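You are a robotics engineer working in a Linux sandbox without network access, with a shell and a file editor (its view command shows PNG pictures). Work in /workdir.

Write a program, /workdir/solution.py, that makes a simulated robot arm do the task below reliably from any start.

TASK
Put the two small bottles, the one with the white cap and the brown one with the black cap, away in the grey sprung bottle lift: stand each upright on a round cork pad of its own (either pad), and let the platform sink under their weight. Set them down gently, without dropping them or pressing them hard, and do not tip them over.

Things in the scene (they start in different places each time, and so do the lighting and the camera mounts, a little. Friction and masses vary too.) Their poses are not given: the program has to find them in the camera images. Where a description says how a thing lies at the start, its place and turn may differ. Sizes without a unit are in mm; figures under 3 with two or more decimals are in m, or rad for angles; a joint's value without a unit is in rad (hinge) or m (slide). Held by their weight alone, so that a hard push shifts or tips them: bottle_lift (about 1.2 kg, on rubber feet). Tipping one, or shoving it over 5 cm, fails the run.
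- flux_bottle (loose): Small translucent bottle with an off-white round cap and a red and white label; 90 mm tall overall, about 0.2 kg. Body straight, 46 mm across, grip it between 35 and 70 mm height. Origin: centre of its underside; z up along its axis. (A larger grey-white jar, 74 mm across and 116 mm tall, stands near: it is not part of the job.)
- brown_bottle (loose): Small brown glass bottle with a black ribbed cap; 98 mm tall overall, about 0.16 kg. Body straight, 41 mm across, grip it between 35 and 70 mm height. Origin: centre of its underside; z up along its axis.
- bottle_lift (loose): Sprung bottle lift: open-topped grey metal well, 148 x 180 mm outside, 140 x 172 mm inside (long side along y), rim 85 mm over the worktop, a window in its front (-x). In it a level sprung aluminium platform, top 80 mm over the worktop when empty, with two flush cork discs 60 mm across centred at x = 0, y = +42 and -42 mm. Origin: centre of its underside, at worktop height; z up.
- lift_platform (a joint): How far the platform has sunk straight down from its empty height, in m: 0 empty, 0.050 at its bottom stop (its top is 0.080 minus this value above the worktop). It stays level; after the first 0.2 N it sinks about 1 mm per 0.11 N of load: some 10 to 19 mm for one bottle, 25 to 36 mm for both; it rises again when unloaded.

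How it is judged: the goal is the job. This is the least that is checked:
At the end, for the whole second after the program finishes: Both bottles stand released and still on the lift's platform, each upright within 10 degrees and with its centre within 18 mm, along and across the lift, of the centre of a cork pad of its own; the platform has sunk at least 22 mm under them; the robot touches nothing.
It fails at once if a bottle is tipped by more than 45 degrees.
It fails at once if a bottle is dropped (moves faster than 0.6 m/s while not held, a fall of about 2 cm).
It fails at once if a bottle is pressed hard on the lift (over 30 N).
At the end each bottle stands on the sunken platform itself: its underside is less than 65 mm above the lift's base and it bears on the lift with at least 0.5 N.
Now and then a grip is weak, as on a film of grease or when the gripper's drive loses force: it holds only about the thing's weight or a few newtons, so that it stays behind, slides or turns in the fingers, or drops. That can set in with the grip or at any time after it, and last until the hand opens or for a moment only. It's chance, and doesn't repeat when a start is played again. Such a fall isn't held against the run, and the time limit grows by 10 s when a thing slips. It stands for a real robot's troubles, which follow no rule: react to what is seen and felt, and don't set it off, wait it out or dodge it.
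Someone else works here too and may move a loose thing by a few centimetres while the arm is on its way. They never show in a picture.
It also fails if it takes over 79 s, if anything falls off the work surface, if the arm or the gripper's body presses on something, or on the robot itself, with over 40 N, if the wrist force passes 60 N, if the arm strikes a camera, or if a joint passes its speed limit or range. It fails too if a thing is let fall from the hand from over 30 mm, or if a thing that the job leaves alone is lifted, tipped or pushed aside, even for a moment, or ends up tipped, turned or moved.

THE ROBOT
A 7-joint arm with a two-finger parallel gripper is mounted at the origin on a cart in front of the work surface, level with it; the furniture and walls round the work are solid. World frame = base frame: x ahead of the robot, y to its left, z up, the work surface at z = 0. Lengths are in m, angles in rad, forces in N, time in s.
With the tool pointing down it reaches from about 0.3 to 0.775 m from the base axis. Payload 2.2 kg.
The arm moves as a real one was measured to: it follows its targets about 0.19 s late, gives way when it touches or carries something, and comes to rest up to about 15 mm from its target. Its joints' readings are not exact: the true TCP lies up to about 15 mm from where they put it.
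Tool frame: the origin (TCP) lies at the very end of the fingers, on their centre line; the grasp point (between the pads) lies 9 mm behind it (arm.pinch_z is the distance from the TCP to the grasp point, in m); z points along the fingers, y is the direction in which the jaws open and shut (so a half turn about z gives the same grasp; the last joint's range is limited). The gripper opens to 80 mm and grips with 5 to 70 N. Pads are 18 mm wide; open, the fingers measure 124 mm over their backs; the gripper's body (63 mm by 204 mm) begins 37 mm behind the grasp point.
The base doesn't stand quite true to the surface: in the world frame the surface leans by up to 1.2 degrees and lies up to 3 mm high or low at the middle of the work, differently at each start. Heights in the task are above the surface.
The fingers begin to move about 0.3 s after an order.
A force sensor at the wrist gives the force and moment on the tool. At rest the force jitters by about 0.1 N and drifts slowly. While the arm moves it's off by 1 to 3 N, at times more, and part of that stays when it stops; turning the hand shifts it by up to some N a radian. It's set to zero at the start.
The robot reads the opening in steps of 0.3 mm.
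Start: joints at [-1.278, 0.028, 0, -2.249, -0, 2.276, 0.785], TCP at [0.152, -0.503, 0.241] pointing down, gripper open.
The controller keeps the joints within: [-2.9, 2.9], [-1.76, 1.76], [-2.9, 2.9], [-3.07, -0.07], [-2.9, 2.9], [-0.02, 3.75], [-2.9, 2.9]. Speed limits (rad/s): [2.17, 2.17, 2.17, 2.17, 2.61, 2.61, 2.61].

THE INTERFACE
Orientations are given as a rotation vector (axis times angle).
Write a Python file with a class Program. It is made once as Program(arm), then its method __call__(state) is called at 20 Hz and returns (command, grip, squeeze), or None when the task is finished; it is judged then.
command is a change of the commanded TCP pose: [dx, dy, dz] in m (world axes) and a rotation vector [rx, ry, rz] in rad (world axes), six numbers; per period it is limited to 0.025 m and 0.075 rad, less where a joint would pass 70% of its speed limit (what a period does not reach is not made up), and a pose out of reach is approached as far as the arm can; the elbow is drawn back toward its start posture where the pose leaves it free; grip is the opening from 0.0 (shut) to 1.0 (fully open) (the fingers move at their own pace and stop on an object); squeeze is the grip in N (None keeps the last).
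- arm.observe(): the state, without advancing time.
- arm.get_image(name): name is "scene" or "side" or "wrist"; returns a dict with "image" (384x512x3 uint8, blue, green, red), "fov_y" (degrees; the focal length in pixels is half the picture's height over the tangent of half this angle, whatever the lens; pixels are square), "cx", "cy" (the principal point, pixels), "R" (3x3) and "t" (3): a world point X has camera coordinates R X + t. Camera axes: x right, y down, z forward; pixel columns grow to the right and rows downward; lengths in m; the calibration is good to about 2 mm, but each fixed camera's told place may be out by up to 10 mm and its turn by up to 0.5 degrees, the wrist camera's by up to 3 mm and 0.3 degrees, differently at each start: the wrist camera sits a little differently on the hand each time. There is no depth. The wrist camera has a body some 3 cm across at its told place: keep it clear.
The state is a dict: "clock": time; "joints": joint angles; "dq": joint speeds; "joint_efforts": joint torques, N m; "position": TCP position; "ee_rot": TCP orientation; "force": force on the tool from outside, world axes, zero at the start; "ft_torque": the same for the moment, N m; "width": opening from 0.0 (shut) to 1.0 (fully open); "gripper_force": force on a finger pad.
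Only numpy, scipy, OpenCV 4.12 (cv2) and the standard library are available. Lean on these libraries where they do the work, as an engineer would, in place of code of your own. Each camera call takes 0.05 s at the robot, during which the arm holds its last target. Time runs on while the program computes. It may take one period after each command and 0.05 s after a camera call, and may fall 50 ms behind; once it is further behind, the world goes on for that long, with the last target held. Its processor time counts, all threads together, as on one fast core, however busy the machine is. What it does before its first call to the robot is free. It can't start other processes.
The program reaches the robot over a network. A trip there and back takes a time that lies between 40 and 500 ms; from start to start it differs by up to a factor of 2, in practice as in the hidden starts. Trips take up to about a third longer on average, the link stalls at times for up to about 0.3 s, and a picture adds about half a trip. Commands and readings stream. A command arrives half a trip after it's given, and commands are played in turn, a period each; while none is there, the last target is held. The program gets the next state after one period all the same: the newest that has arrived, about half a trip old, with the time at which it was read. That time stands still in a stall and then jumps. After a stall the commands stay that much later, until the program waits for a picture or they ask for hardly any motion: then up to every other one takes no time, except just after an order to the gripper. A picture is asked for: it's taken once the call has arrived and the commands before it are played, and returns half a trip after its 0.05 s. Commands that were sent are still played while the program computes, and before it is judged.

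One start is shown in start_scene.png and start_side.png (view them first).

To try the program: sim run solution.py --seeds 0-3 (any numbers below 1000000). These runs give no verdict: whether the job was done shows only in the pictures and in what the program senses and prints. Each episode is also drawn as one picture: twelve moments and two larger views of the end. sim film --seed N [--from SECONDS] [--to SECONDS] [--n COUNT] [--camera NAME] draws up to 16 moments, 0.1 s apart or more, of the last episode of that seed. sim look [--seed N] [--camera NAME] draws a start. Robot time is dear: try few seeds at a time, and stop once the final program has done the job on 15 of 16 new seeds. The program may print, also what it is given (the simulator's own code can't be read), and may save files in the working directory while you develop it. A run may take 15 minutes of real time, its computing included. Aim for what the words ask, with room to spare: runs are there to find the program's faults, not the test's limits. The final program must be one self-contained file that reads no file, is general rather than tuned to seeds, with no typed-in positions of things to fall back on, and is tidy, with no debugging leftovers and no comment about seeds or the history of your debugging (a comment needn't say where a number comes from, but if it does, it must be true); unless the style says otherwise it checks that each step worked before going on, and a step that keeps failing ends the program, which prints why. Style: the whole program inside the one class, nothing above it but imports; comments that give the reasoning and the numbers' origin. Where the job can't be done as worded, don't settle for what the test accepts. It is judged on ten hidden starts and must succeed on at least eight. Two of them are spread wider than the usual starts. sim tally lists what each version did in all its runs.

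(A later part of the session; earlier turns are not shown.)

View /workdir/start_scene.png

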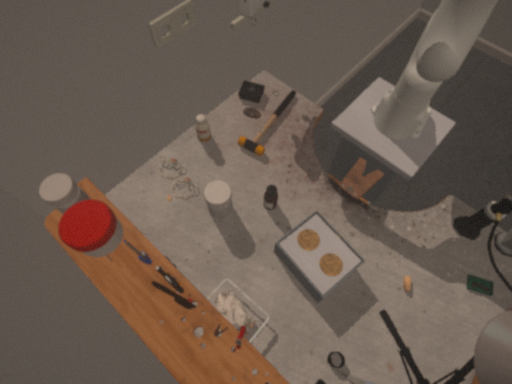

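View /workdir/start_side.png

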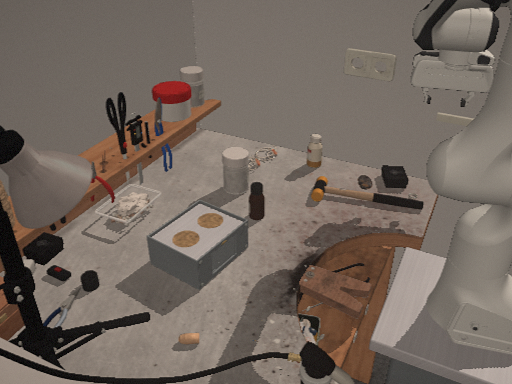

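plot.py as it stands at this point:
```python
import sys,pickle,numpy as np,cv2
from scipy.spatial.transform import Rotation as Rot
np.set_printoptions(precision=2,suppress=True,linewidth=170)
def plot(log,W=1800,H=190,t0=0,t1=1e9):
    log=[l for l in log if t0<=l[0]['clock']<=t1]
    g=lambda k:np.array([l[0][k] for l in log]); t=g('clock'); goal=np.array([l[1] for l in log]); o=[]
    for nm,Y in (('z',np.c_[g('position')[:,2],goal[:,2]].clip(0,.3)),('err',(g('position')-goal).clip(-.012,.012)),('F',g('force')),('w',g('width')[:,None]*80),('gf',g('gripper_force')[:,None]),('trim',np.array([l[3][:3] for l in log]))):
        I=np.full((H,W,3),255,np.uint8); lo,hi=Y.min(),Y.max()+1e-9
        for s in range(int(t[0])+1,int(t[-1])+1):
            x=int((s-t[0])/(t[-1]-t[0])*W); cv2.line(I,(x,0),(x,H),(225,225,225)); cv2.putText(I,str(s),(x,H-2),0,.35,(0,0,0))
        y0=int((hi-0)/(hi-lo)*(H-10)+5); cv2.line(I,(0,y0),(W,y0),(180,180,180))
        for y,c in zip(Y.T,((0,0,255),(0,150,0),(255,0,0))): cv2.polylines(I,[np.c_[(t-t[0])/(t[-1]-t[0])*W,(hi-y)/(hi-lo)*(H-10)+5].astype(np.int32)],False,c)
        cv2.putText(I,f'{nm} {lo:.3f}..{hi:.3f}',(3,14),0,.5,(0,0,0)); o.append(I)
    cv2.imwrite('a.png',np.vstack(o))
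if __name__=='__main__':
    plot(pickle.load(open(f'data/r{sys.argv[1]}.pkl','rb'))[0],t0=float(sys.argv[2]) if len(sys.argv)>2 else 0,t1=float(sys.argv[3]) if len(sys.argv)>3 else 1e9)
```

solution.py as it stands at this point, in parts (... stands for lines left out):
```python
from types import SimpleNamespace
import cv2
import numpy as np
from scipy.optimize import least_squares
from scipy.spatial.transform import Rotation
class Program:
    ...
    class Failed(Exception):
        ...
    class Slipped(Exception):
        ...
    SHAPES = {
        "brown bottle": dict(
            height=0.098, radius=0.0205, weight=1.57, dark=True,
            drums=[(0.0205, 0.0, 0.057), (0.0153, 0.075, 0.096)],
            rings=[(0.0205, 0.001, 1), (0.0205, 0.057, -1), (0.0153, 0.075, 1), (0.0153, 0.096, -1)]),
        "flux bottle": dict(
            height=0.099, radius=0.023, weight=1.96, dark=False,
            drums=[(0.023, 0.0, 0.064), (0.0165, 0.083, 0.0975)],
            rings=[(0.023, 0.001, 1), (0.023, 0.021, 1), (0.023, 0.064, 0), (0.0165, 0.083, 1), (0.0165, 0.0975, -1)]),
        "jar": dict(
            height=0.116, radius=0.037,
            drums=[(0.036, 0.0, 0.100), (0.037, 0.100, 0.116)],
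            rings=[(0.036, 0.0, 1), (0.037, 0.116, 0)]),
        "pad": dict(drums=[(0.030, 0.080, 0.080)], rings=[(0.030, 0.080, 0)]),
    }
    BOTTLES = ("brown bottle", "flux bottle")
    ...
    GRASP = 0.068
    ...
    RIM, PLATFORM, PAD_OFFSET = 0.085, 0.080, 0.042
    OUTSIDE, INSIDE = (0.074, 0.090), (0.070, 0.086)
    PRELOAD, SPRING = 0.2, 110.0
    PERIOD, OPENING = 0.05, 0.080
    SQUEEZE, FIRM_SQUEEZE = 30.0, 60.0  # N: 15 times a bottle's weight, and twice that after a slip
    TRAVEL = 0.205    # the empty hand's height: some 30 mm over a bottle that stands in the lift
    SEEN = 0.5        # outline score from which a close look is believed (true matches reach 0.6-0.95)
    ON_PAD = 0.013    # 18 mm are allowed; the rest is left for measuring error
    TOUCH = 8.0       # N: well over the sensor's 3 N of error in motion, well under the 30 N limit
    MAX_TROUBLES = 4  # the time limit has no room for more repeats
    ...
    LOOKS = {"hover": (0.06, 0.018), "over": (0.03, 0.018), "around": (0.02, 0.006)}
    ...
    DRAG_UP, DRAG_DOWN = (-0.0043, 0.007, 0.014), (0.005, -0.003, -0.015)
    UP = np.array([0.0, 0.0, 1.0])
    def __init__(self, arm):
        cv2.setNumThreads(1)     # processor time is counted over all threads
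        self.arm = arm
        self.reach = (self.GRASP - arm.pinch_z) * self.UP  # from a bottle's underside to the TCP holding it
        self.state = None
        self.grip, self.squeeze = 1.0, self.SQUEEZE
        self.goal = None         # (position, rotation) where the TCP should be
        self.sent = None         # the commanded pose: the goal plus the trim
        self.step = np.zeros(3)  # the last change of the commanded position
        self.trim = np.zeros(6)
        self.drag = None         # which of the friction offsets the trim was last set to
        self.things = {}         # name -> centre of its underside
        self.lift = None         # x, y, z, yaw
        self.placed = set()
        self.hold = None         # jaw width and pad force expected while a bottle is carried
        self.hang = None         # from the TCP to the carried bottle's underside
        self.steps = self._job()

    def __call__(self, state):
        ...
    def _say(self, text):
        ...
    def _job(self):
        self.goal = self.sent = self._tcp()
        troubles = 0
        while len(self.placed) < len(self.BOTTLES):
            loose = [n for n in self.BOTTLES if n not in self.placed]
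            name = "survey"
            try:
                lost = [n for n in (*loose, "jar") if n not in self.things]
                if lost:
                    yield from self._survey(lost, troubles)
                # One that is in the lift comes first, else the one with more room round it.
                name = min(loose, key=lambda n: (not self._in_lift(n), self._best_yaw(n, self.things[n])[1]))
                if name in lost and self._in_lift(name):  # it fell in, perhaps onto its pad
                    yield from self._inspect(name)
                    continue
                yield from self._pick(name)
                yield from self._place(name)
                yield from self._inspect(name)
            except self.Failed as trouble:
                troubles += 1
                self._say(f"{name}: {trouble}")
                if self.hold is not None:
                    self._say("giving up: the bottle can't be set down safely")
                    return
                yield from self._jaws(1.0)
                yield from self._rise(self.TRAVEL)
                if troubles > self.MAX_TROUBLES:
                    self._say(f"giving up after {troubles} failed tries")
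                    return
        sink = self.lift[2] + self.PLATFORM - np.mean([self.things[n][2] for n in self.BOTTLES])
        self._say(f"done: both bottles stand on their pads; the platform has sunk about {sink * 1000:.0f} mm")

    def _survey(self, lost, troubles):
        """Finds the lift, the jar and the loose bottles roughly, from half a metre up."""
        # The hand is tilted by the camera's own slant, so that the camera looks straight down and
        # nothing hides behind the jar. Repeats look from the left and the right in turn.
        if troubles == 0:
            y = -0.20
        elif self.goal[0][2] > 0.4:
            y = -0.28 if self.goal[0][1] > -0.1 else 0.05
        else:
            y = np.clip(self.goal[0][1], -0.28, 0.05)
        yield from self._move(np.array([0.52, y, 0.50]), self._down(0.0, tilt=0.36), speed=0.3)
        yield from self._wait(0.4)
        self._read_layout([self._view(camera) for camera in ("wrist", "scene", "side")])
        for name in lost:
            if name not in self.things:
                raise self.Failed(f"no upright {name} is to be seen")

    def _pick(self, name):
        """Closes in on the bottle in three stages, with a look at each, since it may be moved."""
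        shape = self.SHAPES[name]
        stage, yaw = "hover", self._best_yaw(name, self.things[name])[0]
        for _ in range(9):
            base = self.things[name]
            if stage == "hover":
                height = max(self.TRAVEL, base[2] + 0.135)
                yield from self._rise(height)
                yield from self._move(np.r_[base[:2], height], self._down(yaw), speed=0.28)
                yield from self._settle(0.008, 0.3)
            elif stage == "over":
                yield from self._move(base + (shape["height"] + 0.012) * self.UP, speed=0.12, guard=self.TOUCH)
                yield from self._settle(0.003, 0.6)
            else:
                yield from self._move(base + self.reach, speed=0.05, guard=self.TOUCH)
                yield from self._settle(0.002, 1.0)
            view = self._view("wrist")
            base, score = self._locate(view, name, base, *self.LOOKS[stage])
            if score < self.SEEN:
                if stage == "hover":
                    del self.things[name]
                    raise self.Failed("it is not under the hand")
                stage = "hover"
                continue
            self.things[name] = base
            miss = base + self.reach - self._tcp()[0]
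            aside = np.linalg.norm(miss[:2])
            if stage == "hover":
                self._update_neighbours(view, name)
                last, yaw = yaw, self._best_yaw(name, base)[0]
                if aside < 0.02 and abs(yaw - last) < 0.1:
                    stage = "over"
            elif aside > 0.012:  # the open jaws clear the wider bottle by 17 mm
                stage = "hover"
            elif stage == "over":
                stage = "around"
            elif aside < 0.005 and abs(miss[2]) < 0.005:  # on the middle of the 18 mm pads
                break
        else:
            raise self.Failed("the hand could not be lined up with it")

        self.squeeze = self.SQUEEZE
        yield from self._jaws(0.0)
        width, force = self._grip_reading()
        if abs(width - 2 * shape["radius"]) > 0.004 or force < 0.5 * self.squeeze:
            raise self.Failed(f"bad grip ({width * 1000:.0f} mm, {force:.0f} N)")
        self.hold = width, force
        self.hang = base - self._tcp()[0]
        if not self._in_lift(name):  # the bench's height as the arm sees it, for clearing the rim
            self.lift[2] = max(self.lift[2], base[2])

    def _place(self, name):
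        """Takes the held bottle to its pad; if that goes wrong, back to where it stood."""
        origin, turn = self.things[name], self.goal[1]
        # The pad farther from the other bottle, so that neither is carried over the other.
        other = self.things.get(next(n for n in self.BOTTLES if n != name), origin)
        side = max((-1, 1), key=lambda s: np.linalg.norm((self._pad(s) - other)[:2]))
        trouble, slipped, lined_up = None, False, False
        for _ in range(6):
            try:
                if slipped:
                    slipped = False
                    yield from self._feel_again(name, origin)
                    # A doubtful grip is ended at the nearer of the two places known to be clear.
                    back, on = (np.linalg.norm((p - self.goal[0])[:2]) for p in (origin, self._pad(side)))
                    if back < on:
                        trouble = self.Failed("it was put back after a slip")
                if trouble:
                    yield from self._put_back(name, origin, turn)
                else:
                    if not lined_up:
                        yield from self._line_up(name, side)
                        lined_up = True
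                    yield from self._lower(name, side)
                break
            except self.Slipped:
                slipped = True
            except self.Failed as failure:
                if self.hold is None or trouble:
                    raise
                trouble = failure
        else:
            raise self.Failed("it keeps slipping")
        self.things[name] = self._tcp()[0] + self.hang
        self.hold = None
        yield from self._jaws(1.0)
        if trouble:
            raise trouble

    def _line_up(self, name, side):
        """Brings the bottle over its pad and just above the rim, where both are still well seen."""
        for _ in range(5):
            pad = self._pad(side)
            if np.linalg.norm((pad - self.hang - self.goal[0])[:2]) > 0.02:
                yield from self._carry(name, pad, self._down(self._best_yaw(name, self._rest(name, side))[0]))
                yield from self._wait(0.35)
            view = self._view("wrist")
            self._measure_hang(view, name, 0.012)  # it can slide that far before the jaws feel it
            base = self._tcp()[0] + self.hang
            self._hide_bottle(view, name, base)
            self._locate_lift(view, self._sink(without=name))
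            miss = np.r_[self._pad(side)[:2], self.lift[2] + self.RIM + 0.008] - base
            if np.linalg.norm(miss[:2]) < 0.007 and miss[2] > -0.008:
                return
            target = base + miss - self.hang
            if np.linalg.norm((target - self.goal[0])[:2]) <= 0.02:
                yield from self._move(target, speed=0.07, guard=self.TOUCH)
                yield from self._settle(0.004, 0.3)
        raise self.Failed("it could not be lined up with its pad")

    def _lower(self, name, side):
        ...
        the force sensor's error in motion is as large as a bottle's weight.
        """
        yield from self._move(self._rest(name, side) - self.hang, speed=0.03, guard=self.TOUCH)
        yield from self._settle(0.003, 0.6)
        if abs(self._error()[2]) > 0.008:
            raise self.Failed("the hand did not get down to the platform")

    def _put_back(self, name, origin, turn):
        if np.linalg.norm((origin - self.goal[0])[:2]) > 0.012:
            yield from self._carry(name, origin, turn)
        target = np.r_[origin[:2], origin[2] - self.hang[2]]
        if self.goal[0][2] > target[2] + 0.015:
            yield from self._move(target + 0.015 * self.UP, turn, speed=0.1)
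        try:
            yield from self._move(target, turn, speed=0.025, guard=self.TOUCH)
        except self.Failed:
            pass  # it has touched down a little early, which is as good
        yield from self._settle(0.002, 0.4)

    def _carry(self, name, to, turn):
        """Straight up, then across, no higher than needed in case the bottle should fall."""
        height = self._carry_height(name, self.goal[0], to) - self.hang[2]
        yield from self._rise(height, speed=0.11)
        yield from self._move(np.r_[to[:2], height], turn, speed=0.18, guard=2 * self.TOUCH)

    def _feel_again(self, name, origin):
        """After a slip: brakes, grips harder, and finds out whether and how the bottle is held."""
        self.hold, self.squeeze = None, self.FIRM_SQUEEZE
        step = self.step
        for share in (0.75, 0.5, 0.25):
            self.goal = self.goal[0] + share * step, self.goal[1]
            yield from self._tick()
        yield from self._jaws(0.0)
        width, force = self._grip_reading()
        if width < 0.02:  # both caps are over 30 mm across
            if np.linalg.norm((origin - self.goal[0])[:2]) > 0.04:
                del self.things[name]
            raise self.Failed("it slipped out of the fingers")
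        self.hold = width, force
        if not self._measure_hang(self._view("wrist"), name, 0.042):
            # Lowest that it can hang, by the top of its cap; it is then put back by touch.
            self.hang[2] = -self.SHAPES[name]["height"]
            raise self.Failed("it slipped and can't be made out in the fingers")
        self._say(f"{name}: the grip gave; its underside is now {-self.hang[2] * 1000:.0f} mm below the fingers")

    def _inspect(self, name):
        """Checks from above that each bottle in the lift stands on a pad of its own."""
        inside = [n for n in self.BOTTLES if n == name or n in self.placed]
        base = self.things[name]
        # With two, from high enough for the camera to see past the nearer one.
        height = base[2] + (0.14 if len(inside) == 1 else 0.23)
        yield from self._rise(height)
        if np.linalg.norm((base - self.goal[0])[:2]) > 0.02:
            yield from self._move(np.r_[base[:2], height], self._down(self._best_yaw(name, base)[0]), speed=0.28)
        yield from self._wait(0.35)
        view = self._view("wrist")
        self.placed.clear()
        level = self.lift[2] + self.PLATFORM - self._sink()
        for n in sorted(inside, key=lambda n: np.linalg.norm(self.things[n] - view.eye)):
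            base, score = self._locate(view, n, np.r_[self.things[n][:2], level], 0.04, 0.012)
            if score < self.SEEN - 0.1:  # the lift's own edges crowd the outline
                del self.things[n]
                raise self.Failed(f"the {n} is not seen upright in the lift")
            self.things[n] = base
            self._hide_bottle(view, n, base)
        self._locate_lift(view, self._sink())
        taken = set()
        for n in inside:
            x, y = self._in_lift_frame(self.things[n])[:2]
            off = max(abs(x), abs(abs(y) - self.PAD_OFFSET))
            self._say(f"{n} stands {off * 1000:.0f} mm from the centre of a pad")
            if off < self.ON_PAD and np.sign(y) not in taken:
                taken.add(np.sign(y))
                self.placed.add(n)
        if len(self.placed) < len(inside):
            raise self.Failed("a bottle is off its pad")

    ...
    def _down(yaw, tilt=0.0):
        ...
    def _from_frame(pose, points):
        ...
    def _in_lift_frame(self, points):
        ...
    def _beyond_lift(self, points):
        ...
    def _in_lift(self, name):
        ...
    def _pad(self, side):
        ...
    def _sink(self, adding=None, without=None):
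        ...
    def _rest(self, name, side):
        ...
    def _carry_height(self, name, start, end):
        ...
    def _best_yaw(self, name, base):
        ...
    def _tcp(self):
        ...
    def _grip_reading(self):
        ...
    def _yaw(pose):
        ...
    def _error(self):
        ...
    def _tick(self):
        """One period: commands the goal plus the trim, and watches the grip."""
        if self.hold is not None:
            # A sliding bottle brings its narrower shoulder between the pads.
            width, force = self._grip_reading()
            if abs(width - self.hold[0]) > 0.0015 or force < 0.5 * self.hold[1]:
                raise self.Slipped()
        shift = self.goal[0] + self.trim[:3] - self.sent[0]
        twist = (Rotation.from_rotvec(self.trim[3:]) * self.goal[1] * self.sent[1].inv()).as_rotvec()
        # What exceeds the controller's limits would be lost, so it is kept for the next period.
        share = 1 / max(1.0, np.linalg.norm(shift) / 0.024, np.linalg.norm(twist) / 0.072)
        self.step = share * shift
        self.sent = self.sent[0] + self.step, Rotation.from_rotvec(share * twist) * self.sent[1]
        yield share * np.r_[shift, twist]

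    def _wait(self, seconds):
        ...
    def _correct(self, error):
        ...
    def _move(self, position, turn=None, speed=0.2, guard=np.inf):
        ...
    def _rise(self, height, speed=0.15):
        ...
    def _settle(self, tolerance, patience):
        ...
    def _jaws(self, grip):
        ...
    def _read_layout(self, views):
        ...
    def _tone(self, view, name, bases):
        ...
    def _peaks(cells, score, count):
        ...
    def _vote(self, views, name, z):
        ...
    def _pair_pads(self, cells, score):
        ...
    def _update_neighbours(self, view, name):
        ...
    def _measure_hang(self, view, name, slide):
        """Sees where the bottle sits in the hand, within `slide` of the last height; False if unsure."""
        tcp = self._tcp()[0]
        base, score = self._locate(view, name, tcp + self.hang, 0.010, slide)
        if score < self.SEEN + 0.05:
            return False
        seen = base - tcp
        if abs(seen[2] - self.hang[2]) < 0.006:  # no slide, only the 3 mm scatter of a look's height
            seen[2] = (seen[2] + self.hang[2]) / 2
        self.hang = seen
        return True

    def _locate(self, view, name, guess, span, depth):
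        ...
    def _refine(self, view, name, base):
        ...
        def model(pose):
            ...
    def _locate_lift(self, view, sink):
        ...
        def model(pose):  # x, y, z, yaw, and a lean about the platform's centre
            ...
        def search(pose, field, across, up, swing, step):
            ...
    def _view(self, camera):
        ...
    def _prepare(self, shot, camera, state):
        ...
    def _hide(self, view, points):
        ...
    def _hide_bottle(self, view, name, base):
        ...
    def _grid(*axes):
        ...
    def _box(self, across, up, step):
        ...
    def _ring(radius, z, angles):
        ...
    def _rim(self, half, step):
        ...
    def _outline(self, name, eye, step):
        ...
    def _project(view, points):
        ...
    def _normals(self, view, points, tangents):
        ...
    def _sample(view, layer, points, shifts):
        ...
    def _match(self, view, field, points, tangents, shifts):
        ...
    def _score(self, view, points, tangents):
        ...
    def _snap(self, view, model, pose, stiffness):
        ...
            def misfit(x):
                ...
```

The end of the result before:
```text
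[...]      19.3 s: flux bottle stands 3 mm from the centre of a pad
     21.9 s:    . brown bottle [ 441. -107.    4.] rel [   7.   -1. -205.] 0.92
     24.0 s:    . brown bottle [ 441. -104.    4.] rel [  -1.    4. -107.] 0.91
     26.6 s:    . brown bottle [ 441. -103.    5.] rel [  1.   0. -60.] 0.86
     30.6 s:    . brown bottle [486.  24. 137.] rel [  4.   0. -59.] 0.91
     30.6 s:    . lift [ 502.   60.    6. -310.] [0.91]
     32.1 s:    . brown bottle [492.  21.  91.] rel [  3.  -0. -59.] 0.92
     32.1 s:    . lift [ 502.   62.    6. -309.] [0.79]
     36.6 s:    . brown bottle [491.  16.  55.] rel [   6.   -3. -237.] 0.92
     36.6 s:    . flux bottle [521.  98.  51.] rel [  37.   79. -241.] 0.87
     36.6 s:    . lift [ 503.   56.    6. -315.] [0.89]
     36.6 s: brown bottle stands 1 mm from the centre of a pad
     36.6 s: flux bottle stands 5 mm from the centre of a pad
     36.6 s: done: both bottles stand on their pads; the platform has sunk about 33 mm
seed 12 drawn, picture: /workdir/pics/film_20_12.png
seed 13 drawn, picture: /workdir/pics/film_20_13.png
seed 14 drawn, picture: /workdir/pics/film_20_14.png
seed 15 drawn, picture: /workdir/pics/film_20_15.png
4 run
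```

```bash
cd /workdir; cat > faulttail.py <<'E'

_Dev=Program
class Program(_Dev):
    n=0; left=None; done=False
    def _place(s,name):
        s.n+=1; s.z0=s.goal[0].copy(); s.cur=name
        yield from super()._place(name)
    def __call__(s,st):
        if s.hold is not None and s.n==NTH and not s.done and s.left is None:
            g=s.goal[0]; d=np.linalg.norm((g-s.z0)[:2]); on=min(np.linalg.norm((g-s._pad(k))[:2]) for k in (-1,1))
            if eval(WHEN): s.left=TICKS; s.w=s.hold; s._say('INJECT')
        slack=s.left is not None and s.left>0
        if s.left is not None and s.left>-9:
            s.left-=1
            if s.hold is not None and st['width']*.08>s.w[0]-.001: st=dict(st,width=s.w[0]/.08,gripper_force=s.w[1])
        r=super().__call__(st)
        if r is not None and slack: r=(r[0],(s.w[0]+.003)/.08,r[2])
        return r
E
f(){ (cat solution.py devtail.py; echo "VERB=False; NTH=$2; WHEN='$3'; TICKS=$4"; cat faulttail.py) > fault_$1.py; sim run fault_$1.py --seeds $1; }
f 20 1 True 16; f 21 2 True 6; f 22 1 'd>0.06' 10; f 23 2 'on<0.006 and g[2]<0.16' 10
```

```text
seed 20: ran (56.49 s, 2.87 s of it while the program computed)
  peaks (forces smoothed over 0.04 s; joint_speed as a share of its limit): {'wrist_N': 2.61, 'joint_speed': 0.59}; upsets: ['flux_bottle was moved 26 mm at 5.7 s']
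  printed:
    data/r15.pkl
     13.6 s: INJECT
     15.7 s: flux bottle: it slipped out of the fingers
     34.1 s: flux bottle stands 2 mm from the centre of a pad
     54.9 s: brown bottle stands 3 mm from the centre of a pad
     54.9 s: flux bottle stands 3 mm from the centre of a pad
     54.9 s: done: both bottles stand on their pads; the platform has sunk about 26 mm
seed 20 drawn, picture: /workdir/pics/film_21_20.png
1 run
seed 21: ran (67.77 s, 4.47 s of it while the program computed)
  peaks (forces smoothed over 0.04 s; joint_speed as a share of its limit): {'wrist_N': 5.1, 'joint_speed': 0.54}
  printed:
    data/r16.pkl
     14.7 s: flux bottle: the grip gave; its underside is now 66 mm below the fingers
     17.6 s: flux bottle: it was put back after a slip
     26.4 s: INJECT
     27.8 s: brown bottle: it slipped out of the fingers
     47.5 s: flux bottle stands 3 mm from the centre of a pad
     66.2 s: brown bottle stands 3 mm from the centre of a pad
     66.2 s: flux bottle stands 5 mm from the centre of a pad
     66.2 s: done: both bottles stand on their pads; the platform has sunk about 33 mm
seed 21 drawn, picture: /workdir/pics/film_22_21.png
1 run
seed 22: ran (51.18 s, 4.42 s of it while the program computed)
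  peaks (forces smoothed over 0.04 s; joint_speed as a share of its limit): {'wrist_N': 2.88, 'joint_speed': 0.35}
  printed:
    data/r17.pkl
     12.3 s: INJECT
     13.9 s: brown bottle: it slipped out of the fingers
     18.1 s: survey: no upright brown bottle is to be seen
     39.1 s: flux bottle stands 3 mm from the centre of a pad
     40.9 s: brown bottle: it is not under the hand
     43.5 s: survey: no upright brown bottle is to be seen
     49.7 s: brown bottle: it is not under the hand
     49.7 s: giving up after 5 failed tries
seed 22 drawn, picture: /workdir/pics/film_23_22.png
1 run
seed 23: ran (45.46 s, 3.04 s of it while the program computed)
  peaks (forces smoothed over 0.04 s; joint_speed as a share of its limit): {'wrist_N': 3.05, 'joint_speed': 0.5}; upsets: ['flux_bottle was moved 27 mm at 4.9 s']
  printed:
    data/r18.pkl
     22.7 s: flux bottle stands 3 mm from the centre of a pad
     34.3 s: INJECT
     36.0 s: brown bottle: it slipped out of the fingers
     43.9 s: brown bottle stands 1 mm from the centre of a pad
     43.9 s: flux bottle stands 4 mm from the centre of a pad
     43.9 s: done: both bottles stand on their pads; the platform has sunk about 31 mm
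seed 23 drawn, picture: /workdir/pics/film_24_23.png
1 run
```

```bash
cd /workdir; python3 plot.py 16 9 30; python3 -c "
import pickle
log=pickle.load(open('data/r16.pkl','rb'))[0]
for l in log:
  s=l[0]
  if 13.2<s['clock']<15.4: print(round(s['clock'],2),round(s['width']*80,1),round(s['gripper_force'],1),s['position'].round(3),s['force'].round(1))
"; sim film --seed 22 --from 12 --to 15 --n 8 --camera side
```

View /workdir/a.png

View /workdir/pics/film_23_22.png

```text
13.22 44.3 29.8 [ 0.533 -0.334  0.068] [-0.3  0.3 -1. ]
13.28 44.3 29.8 [ 0.533 -0.334  0.068] [-0.4  0.1 -2. ]
13.33 44.3 29.8 [ 0.533 -0.334  0.069] [ 0.1 -0.1 -2.6]
13.38 44.3 29.8 [ 0.533 -0.333  0.071] [-0.1  0.5 -2.8]
13.43 44.3 29.8 [ 0.533 -0.333  0.075] [-0.1  0.4 -2.8]
13.48 44.3 29.8 [ 0.533 -0.333  0.08 ] [-0.4  0.4 -2.9]
13.53 44.3 29.8 [ 0.533 -0.334  0.086] [-0.2 -0.1 -2.8]
13.57 44.3 29.8 [ 0.533 -0.334  0.093] [-0.3  0.2 -2.3]
13.63 44.3 29.8 [ 0.534 -0.334  0.102] [-0.4 -0.3 -2. ]
13.68 44.3 29.8 [ 0.534 -0.334  0.109] [-1.  -0.7 -2.2]
13.73 44.3 29.8 [ 0.534 -0.334  0.119] [-0.1  0.  -1.9]
13.78 44.3 29.8 [ 0.534 -0.334  0.126] [ 0.2 -0.5 -2. ]
13.83 44.3 29.8 [ 0.534 -0.334  0.137] [-0.2  0.1 -1.9]
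13.88 44.3 29.8 [ 0.534 -0.334  0.145] [ 0.1 -0.  -1.5]
13.93 44.3 29.8 [ 0.534 -0.334  0.154] [ 0.2  0.4 -1.6]
13.97 44.3 29.8 [ 0.534 -0.334  0.16 ] [ 0.8  0.2 -0.8]
14.03 44.3 29.8 [ 0.534 -0.334  0.169] [ 0.5  0.2 -1.7]
14.08 44.3 29.8 [ 0.533 -0.334  0.175] [-0.   0.  -1.4]
14.12 44.3 29.8 [ 0.533 -0.334  0.181] [-0.2 -0.  -1.2]
14.18 44.3 17.9 [ 0.533 -0.334  0.187] [ 0.2 -0.3 -0.7]
14.23 44.5 14.1 [ 0.533 -0.333  0.191] [-0.1  0.2 -0.3]
14.28 44.3 30.0 [ 0.533 -0.333  0.195] [-0.5  0.7 -0.9]
14.33 43.7 60.0 [ 0.533 -0.333  0.197] [-0.3 -0.1 -1.4]
14.38 43.7 60.0 [ 0.533 -0.333  0.198] [-0.3  0.2 -1.2]
14.43 43.7 60.0 [ 0.533 -0.333  0.199] [-0.3  0.  -1.5]
14.48 43.7 60.0 [ 0.533 -0.333  0.199] [-0.   0.3 -2.2]
14.53 43.7 60.0 [ 0.533 -0.333  0.199] [-0.2  0.4 -1.4]
14.82 43.7 60.0 [ 0.534 -0.332  0.199] [-0.2  0.2 -2. ]
14.87 43.7 60.0 [ 0.534 -0.332  0.199] [-0.3  0.2 -1.5]
14.92 43.7 60.0 [ 0.534 -0.332  0.199] [-0.3  0.2 -1.7]
14.97 43.7 60.0 [ 0.534 -0.332  0.199] [-0.2  0.1 -1.8]
15.02 43.7 60.0 [ 0.534 -0.332  0.198] [-0.   0.2 -1.5]
15.07 43.7 60.0 [ 0.534 -0.332  0.198] [-0.3 -0.1 -1.4]
15.12 43.7 60.0 [ 0.533 -0.331  0.197] [-0.5  0.4 -1. ]
15.16 43.7 60.0 [ 0.533 -0.331  0.195] [-0.7  0.3 -0.8]
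15.22 43.7 60.0 [ 0.534 -0.332  0.19 ] [-0.3  0.2 -0.8]
15.27 43.7 60.0 [ 0.535 -0.332  0.185] [-0.1  0.3 -1.6]
15.32 43.7 60.0 [ 0.535 -0.332  0.179] [-0.   0.7 -1.3]
15.36 43.7 60.0 [ 0.535 -0.332  0.174] [-0.1  0.4 -1.7]
picture: /workdir/pics/part_0_22.png
```

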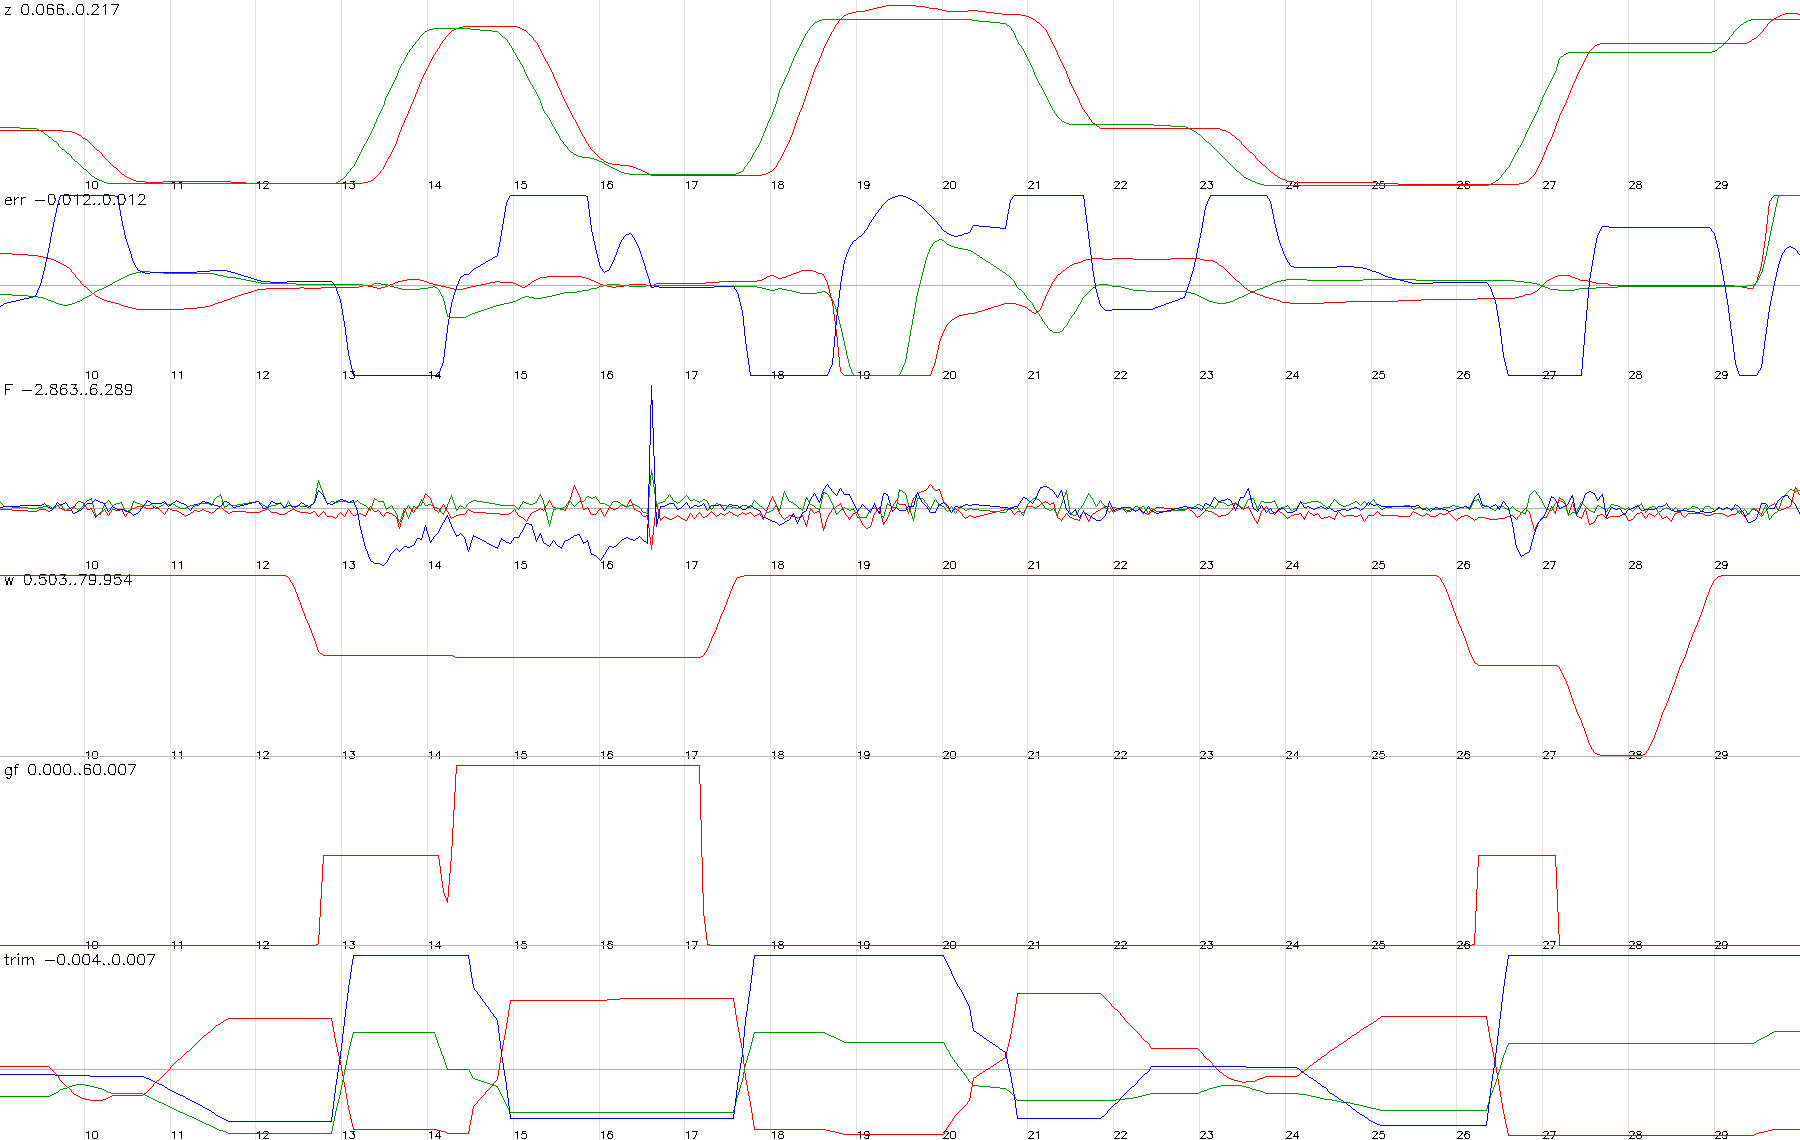

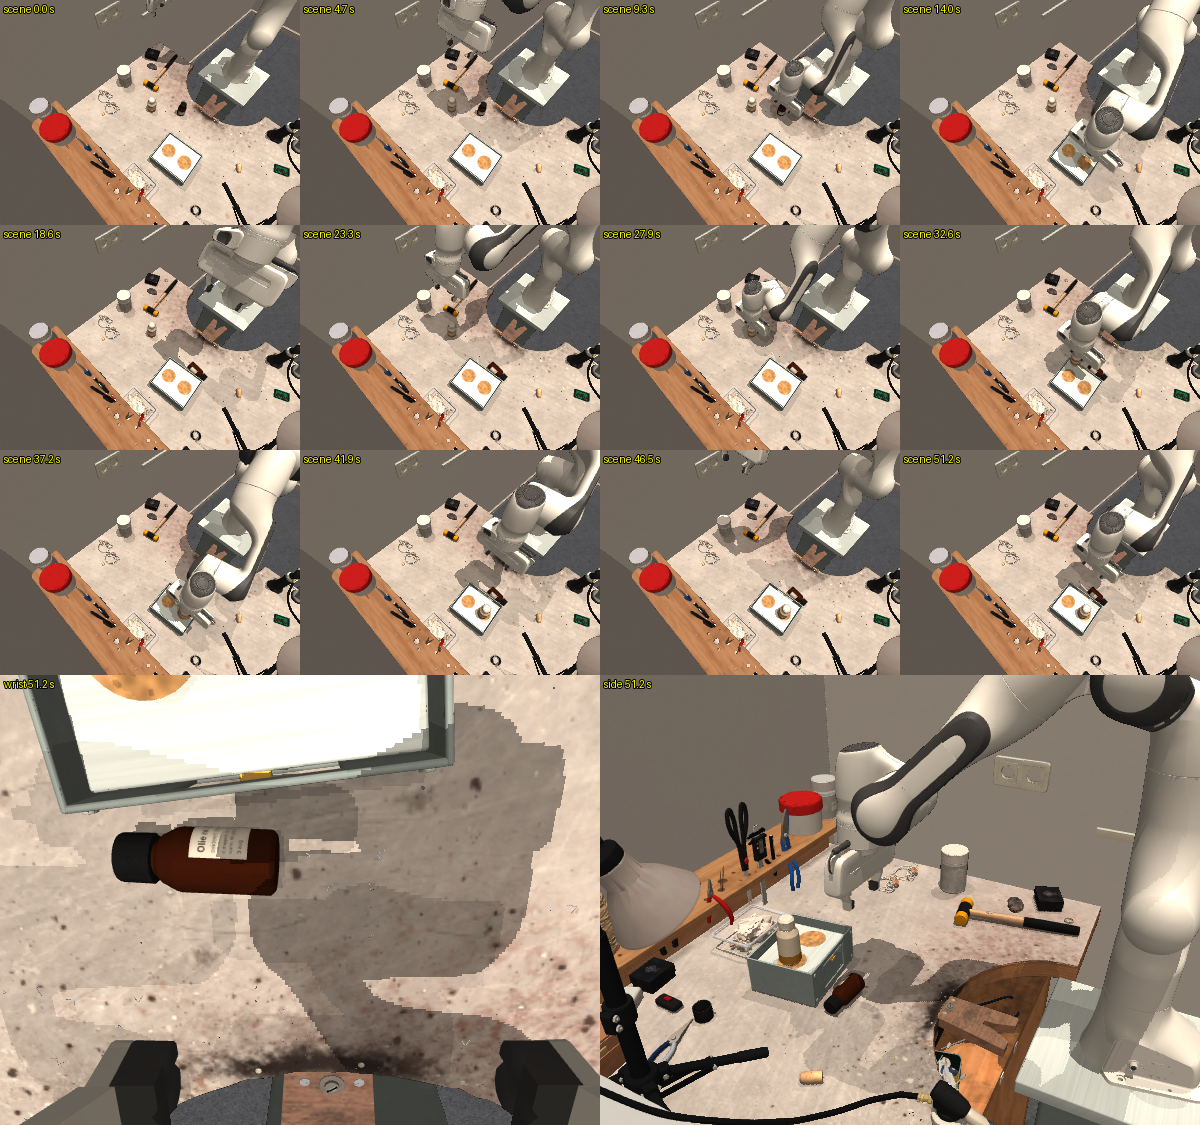

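```bash
cd /workdir; python3 - <<'E'
s=open('solution.py').read()
def rep(a,b):
    global s
    assert s.count(a)==1,a
    s=s.replace(a,b)
rep('''                    yield from self._feel_again(name, origin)
''','''                    sound = yield from self._feel_again(name, origin)
''')
rep("                    if back < on:\n","                    if not sound and back < on:\n")
a=s.index("    def _feel_again"); b=s.index("    def _inspect")
s=s[:a]+'''    def _feel_again(self, name, origin):
        """After a slip: brakes, grips harder and looks. True if the body is firmly held again."""
        shape = self.SHAPES[name]
        self.hold, self.squeeze = None, self.FIRM_SQUEEZE
        step = self.step
        for share in (0.75, 0.5, 0.25):
            self.goal = self.goal[0] + share * step, self.goal[1]
            yield from self._tick()
        yield from self._jaws(0.0)
        width, force = self._grip_reading()
        empty = width < 0.02  # both caps are over 30 mm across
        seen = not empty and self._measure_hang(self._view("wrist"), name, 0.042)
        if empty or (not seen and force < 0.1):
            if np.linalg.norm((origin - self.goal[0])[:2]) > 0.04:
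                del self.things[name]
            raise self.Failed("it slipped out of the fingers")
        firm = force > 0.5 * self.SQUEEZE
        self.hold = width, force if firm else 0.0
        if not seen:
            # Assume the lowest it can hang, by the top of its cap; it may be as high as when gripped.
            self.hang[2], self.doubt = -shape["height"], shape["height"] - self.reach[2]
            raise self.Failed("it slipped and can't be made out in the fingers")
        self._say(f"{name}: the grip gave; its underside is now {-self.hang[2] * 1000:.0f} mm below the fingers")
        return firm and abs(width - 2 * shape["radius"]) < 0.004

'''+s[b:]
rep('''            yield from self._move(target, turn, speed=0.025, guard=self.TOUCH)
        except self.Failed:
            pass  # it has touched down a little early, which is as good
''','''            yield from self._move(target - self.doubt * self.UP, turn, speed=0.015, guard=0.6 * self.TOUCH)
        except self.Failed:
            pass  # it has touched down, which is the aim
''')
rep('''    def _put_back(self, name, origin, turn):
''','''    def _put_back(self, name, origin, turn):
        """Sets the bottle down where it was taken from; slowly at the end, as the bench is hard."""
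''')
rep("target[2] + 0.015:","target[2] + 0.010:"); rep("target + 0.015 * self.UP","target + 0.010 * self.UP")
rep('''        self.steps = self._job()''','''        self.doubt = 0.0         # how much higher than that it may be
        self.steps = self._job()''')
rep("        self.hang = base - self._tcp()[0]\n","        self.hang, self.doubt = base - self._tcp()[0], 0.0\n")
rep("        self.hang = seen\n","        self.hang, self.doubt = seen, 0.0\n")
rep('''f"no upright {name} is to be seen"''','''f"no upright {name} is to be seen; it may have fallen over"''')
rep('''self._say(f"giving up after {troubles} failed tries")''','''self._say(f"giving up after {troubles} failed tries, the last because {trouble}")''')
open('solution.py','w').write(s)
E
cat > fault2tail.py <<'E'

_Dev=Program
class Program(_Dev):
    n=0; fake=None; blind=False
    def _place(s,name):
        s.n+=1
        if s.n==NTH and MODE.startswith('cap'):
            h=s.hold; s.hold=None; s.grip=(h[0]+.003)/.08; s._say('INJECT')
            yield from s._wait(.7); yield from s._move(s.goal[0]+[0,0,.021],speed=.05); yield from s._settle(.002,.5)
            s.grip=0.; yield from s._wait(.9); s._say(f'width {s._grip_reading()}'); s.hold=h; s.fake=h; s.z0=s.goal[0].copy(); s.blind=MODE=='capblind'
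        if s.n==NTH and MODE=='off': s.lift[:2]+=[.03,-.03]
        yield from super()._place(name)
    def _measure_hang(s,*a):
        if s.blind: s.blind=False; return False
        return super()._measure_hang(*a)
    def _rest(s,name,side):
        r=super()._rest(name,side)
        return r+[.017,0,0] if MODE=='off' and s.n==2 else r
    def __call__(s,st):
        if s.fake:
            g=s.goal[0]; d=np.linalg.norm((g-s.z0)[:2]); on=min(np.linalg.norm((g-s._pad(k))[:2]) for k in (-1,1))
            if eval(WHEN): s.fake=None
            else: st=dict(st,width=s.fake[0]/.08)
        return super().__call__(st)
E
f(){ (cat solution.py devtail.py; echo "VERB=False; NTH=$2; WHEN='$3'; MODE='$4'"; cat fault2tail.py) > fault_$1.py; sim run fault_$1.py --seeds $1; }
f 24 1 'd>0.02' capblind; f 25 2 'on<0.12' cap; f 26 1 True off
```

```text
seed 24: ran (19.37 s, 1.83 s of it while the program computed)
  peaks (forces smoothed over 0.04 s; joint_speed as a share of its limit): {'wrist_N': 1.07, 'joint_speed': 0.32}; upsets: ['flux_bottle was moved 35 mm at 6.0 s']
  printed:
    data/r19.pkl
     12.7 s: INJECT
     15.6 s: width (0.03092571428571429, 29.99808758497238)
     16.7 s: brown bottle: the grip gave; its underside is now 85 mm below the fingers
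     17.3 s: brown bottle: the grip gave; its underside is now 85 mm below the fingers
     17.9 s: brown bottle: the grip gave; its underside is now 85 mm below the fingers
     17.9 s: brown bottle: it keeps slipping
     17.9 s: giving up: the bottle can't be set down safely
seed 24 drawn, picture: /workdir/pics/film_25_24.png
1 run
seed 25: ran (44.93 s, 2.34 s of it while the program computed)
  peaks (forces smoothed over 0.04 s; joint_speed as a share of its limit): {'wrist_N': 3.14, 'joint_speed': 0.55}
  printed:
    data/r20.pkl
     22.6 s: brown bottle stands 3 mm from the centre of a pad
     31.1 s: INJECT
     34.0 s: width (0.043748571428571435, 30.006473287940025)
     43.4 s: brown bottle stands 3 mm from the centre of a pad
     43.4 s: flux bottle stands 2 mm from the centre of a pad
     43.4 s: done: both bottles stand on their pads; the platform has sunk about 32 mm
seed 25 drawn, picture: /workdir/pics/film_26_25.png
1 run
seed 26: stopped at 79.00 s: out of time (79.0 s, 5.9 s of it while the program computed)
  peaks (forces smoothed over 0.04 s; joint_speed as a share of its limit): {'wrist_N': 2.79, 'joint_speed': 0.49}
  printed:
    data/r21.pkl
     23.6 s: brown bottle stands 2 mm from the centre of a pad
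     45.3 s: brown bottle stands 1 mm from the centre of a pad
     45.3 s: flux bottle stands 18 mm from the centre of a pad
     45.3 s: flux bottle: a bottle is off its pad
     55.2 s: flux bottle: the lift is not under the hand
     65.0 s: flux bottle: the lift is not under the hand
seed 26 drawn, picture: /workdir/pics/film_27_26.png
1 run
```

```bash
cd /workdir; python3 -c "
import pickle,numpy as np
for r in list(range(0,15)):
  log=pickle.load(open(f'data/r{r}.pkl','rb'))[0]; w=np.array([l[0]['width']*80 for l in log]); f=np.array([l[0]['gripper_force'] for l in log]); g=np.array([l[4] for l in log]); m=(f>10)&(g==0)
  idx=np.where(m)[0]; 
  print(r,[dict(zip(*[x.tolist() for x in np.unique(w[s].round(1),return_counts=True)])) for s in np.split(idx,np.where(np.diff(idx)>5)[0]+1)],f[m].min().round(1))
log,shots,fits=pickle.load(open('data/r20.pkl','rb'))
for k,kind,a,r in fits:
  st=shots[k][2]
  if st['clock']>30 and kind=='b': print(round(st['clock'],1),a[0],((r[0]-st['position'])*1000).round(),round(r[1],2))
"; python3 plot.py 20 30 44
```

View /workdir/a.png

```text
0 [{40.2: 4}, {40.2: 88}, {44.3: 161}] 16.8
1 [{40.2: 119}, {44.3: 110}] 30.0
2 [{40.2: 136}, {44.3: 149}] 29.9
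3 [{40.2: 97}, {44.3: 145}] 30.0
4 [{40.2: 157}, {44.3: 126}] 30.0
5 [{40.2: 139}, {44.3: 158}] 29.9
6 [{40.2: 152}, {44.3: 142}] 29.9
7 [{40.2: 142}, {44.3: 160}] 30.0
8 [{40.2: 138}, {44.3: 143}] 29.8
9 [{40.2: 135}, {44.3: 114}] 29.8
10 [{40.2: 135}, {44.3: 96}] 29.9
11 [{40.2: 125}, {44.3: 125}] 29.8
12 [{44.3: 112}, {40.2: 117}] 30.0
13 [{40.2: 141}, {44.3: 182}] 29.8
14 [{44.3: 116}, {40.2: 124}] 29.7
37.7 flux bottle [ -0.  -1. -82.] 0.67
39.0 flux bottle [  1.  -0. -86.] 0.81
43.4 flux bottle [   5.   -8. -237.] 0.87
43.4 brown bottle [  14.   75. -237.] 0.93
```

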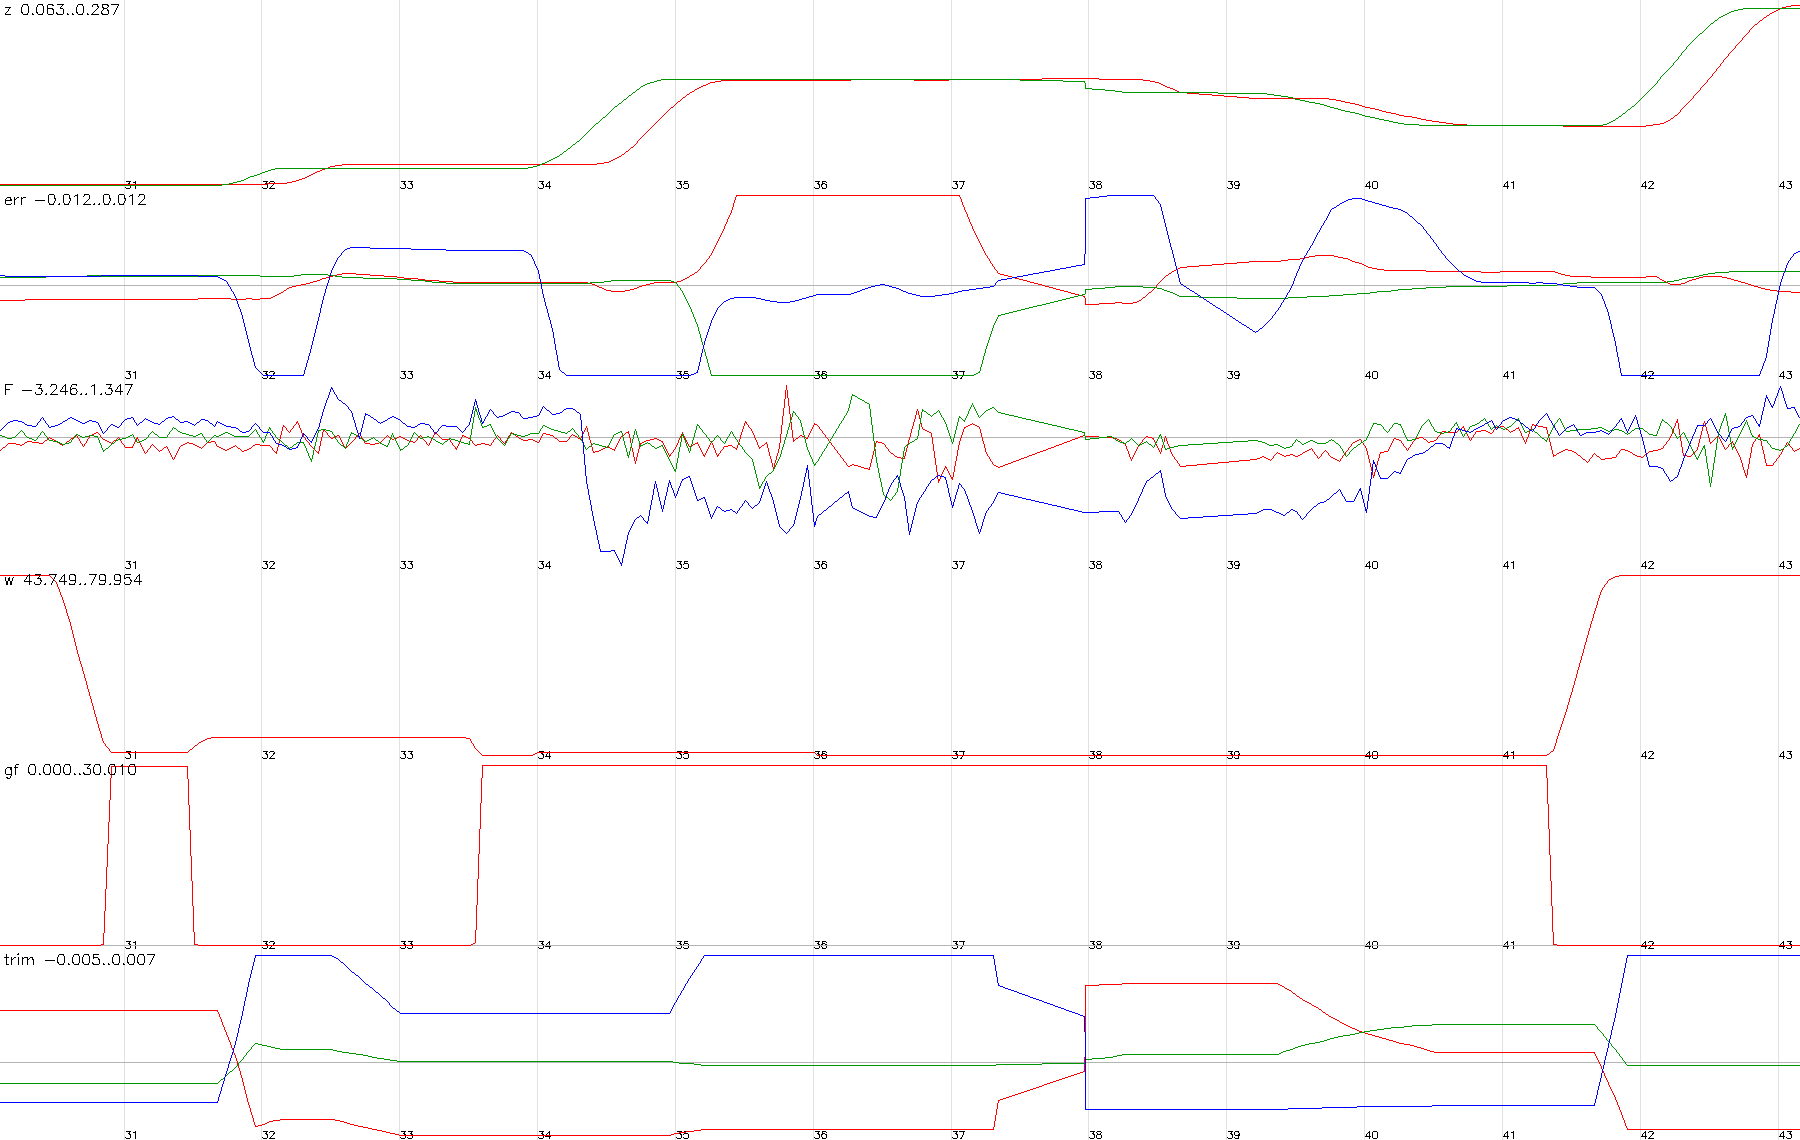

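```bash
cd /workdir; python3 -c "
import pickle,numpy as np
log=pickle.load(open('data/r0.pkl','rb'))[0]
print([(round(l[0]['clock'],2),round(l[0]['width']*80,1),round(l[0]['gripper_force'],1),round(l[0]['position'][2],3)) for l in log if 9.9<l[0]['clock']<11.2])
" | sed 's/np.float64//g'
python3 - <<'E'
s=open('solution.py').read()
def rep(a,b):
    global s
    assert s.count(a)==1,a
    s=s.replace(a,b)
rep('''            # A sliding bottle brings its narrower shoulder between the pads.
''','''            # A sound grip's width is steady. Two steps of the reading mean that the bottle has
            # slid until its shoulder is between the pads.
''')
rep("self.hold[0]) > 0.0015","self.hold[0]) > 0.00045")
rep('''            self._measure_hang(view, name, 0.012)  # it can slide that far before the jaws feel it
''','''            self._measure_hang(view, name, 0.024)  # it can slide about that far before the jaws feel it
''')
rep('''                yield from self._wait(0.35)
            view = self._view("wrist")
            self._measure_hang''','''                yield from self._wait(0.35)
            elif self.goal[0][2] + self.hang[2] < self.lift[2] + self.RIM:  # taken from inside the lift
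                yield from self._rise(self.lift[2] + self.RIM + 0.02 - self.hang[2], speed=0.11)
                yield from self._wait(0.35)
            view = self._view("wrist")
            self._measure_hang''')
rep('''        return firm and abs(width - 2 * shape["radius"]) < 0.004''','''        return firm and self.hang[2] > -self.reach[2] - 0.010''')
rep("True if the body is firmly held again","True if it is firmly held and has hardly slid")
rep('''lined_up = None, False, False
        for _ in range(6):''','''lined_up = None, False, False
        for _ in range(12):  # a slow slide over the shoulder is felt several times''')
open('solution.py','w').write(s)
t=open('fault2tail.py').read()
t=t.replace("s.blind=MODE=='capblind'","s.blind=MODE=='capblind'; s.state=dict(s.state,width=h[0]/.08)").replace("and s.n==2 else","and s.n==2 else")
open('fault2tail.py','w').write(t)
E
f(){ (cat solution.py devtail.py; echo "VERB=False; NTH=$2; WHEN='$3'; MODE='$4'"; cat fault2tail.py) > fault_$1.py; sim run fault_$1.py --seeds $1; }
f 24 1 'd>0.02' capblind; f 26 1 True off
```

```text
[(9.96, 58.6, 0.0, (0.068)), (10.0, 54.6, 0.0, (0.068)), (10.05, 49.5, 0.0, (0.068)), (10.11, 43.7, 0.3, (0.068)), (10.14, 40.5, 7.9, (0.068)), (10.21, 40.2, 30.0, (0.068)), (10.25, 40.2, 30.0, (0.068)), (10.31, 40.2, 30.0, (0.068)), (10.35, 40.2, 16.8, (0.068)), (10.41, 40.5, 6.0, (0.068)), (10.46, 40.5, 5.5, (0.068)), (10.5, 40.5, 5.5, (0.068)), (10.56, 40.5, 5.5, (0.068)), (10.6, 40.5, 5.5, (0.068)), (10.65, 40.5, 5.5, (0.068)), (10.7, 40.5, 5.5, (0.068)), (10.76, 40.2, 30.1, (0.069)), (10.81, 40.2, 30.0, (0.072)), (10.85, 40.2, 30.0, (0.074)), (10.9, 40.2, 30.0, (0.078)), (10.94, 40.2, 30.0, (0.083)), (11.0, 40.2, 30.0, (0.091)), (11.05, 40.2, 30.0, (0.099)), (11.1, 40.2, 30.0, (0.108)), (11.15, 40.2, 30.0, (0.117))]
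seed 24: ran (63.98 s, 3.05 s of it while the program computed)
  peaks (forces smoothed over 0.04 s; joint_speed as a share of its limit): {'wrist_N': 3.36, 'joint_speed': 0.55}; upsets: ['flux_bottle was moved 35 mm at 5.6 s']
  printed:
    data/r22.pkl
     12.2 s: INJECT
     15.1 s: width (0.03092571428571429, 29.998516738414764)
     22.6 s: brown bottle: it slipped and can't be made out in the fingers
     42.6 s: flux bottle stands 3 mm from the centre of a pad
     62.2 s: brown bottle stands 2 mm from the centre of a pad
     62.2 s: flux bottle stands 4 mm from the centre of a pad
     62.2 s: done: both bottles stand on their pads; the platform has sunk about 30 mm
seed 24 drawn, picture: /workdir/pics/film_28_24.png
1 run
seed 26: ran (62.88 s, 4.11 s of it while the program computed)
  peaks (forces smoothed over 0.04 s; joint_speed as a share of its limit): {'wrist_N': 2.79, 'joint_speed': 0.49}
  printed:
    data/r23.pkl
     23.5 s: brown bottle stands 2 mm from the centre of a pad
     45.5 s: brown bottle stands 1 mm from the centre of a pad
     45.5 s: flux bottle stands 18 mm from the centre of a pad
     45.5 s: flux bottle: a bottle is off its pad
     61.2 s: brown bottle stands 1 mm from the centre of a pad
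     61.2 s: flux bottle stands 4 mm from the centre of a pad
     61.2 s: done: both bottles stand on their pads; the platform has sunk about 32 mm
seed 26 drawn, picture: /workdir/pics/film_29_26.png
1 run
```

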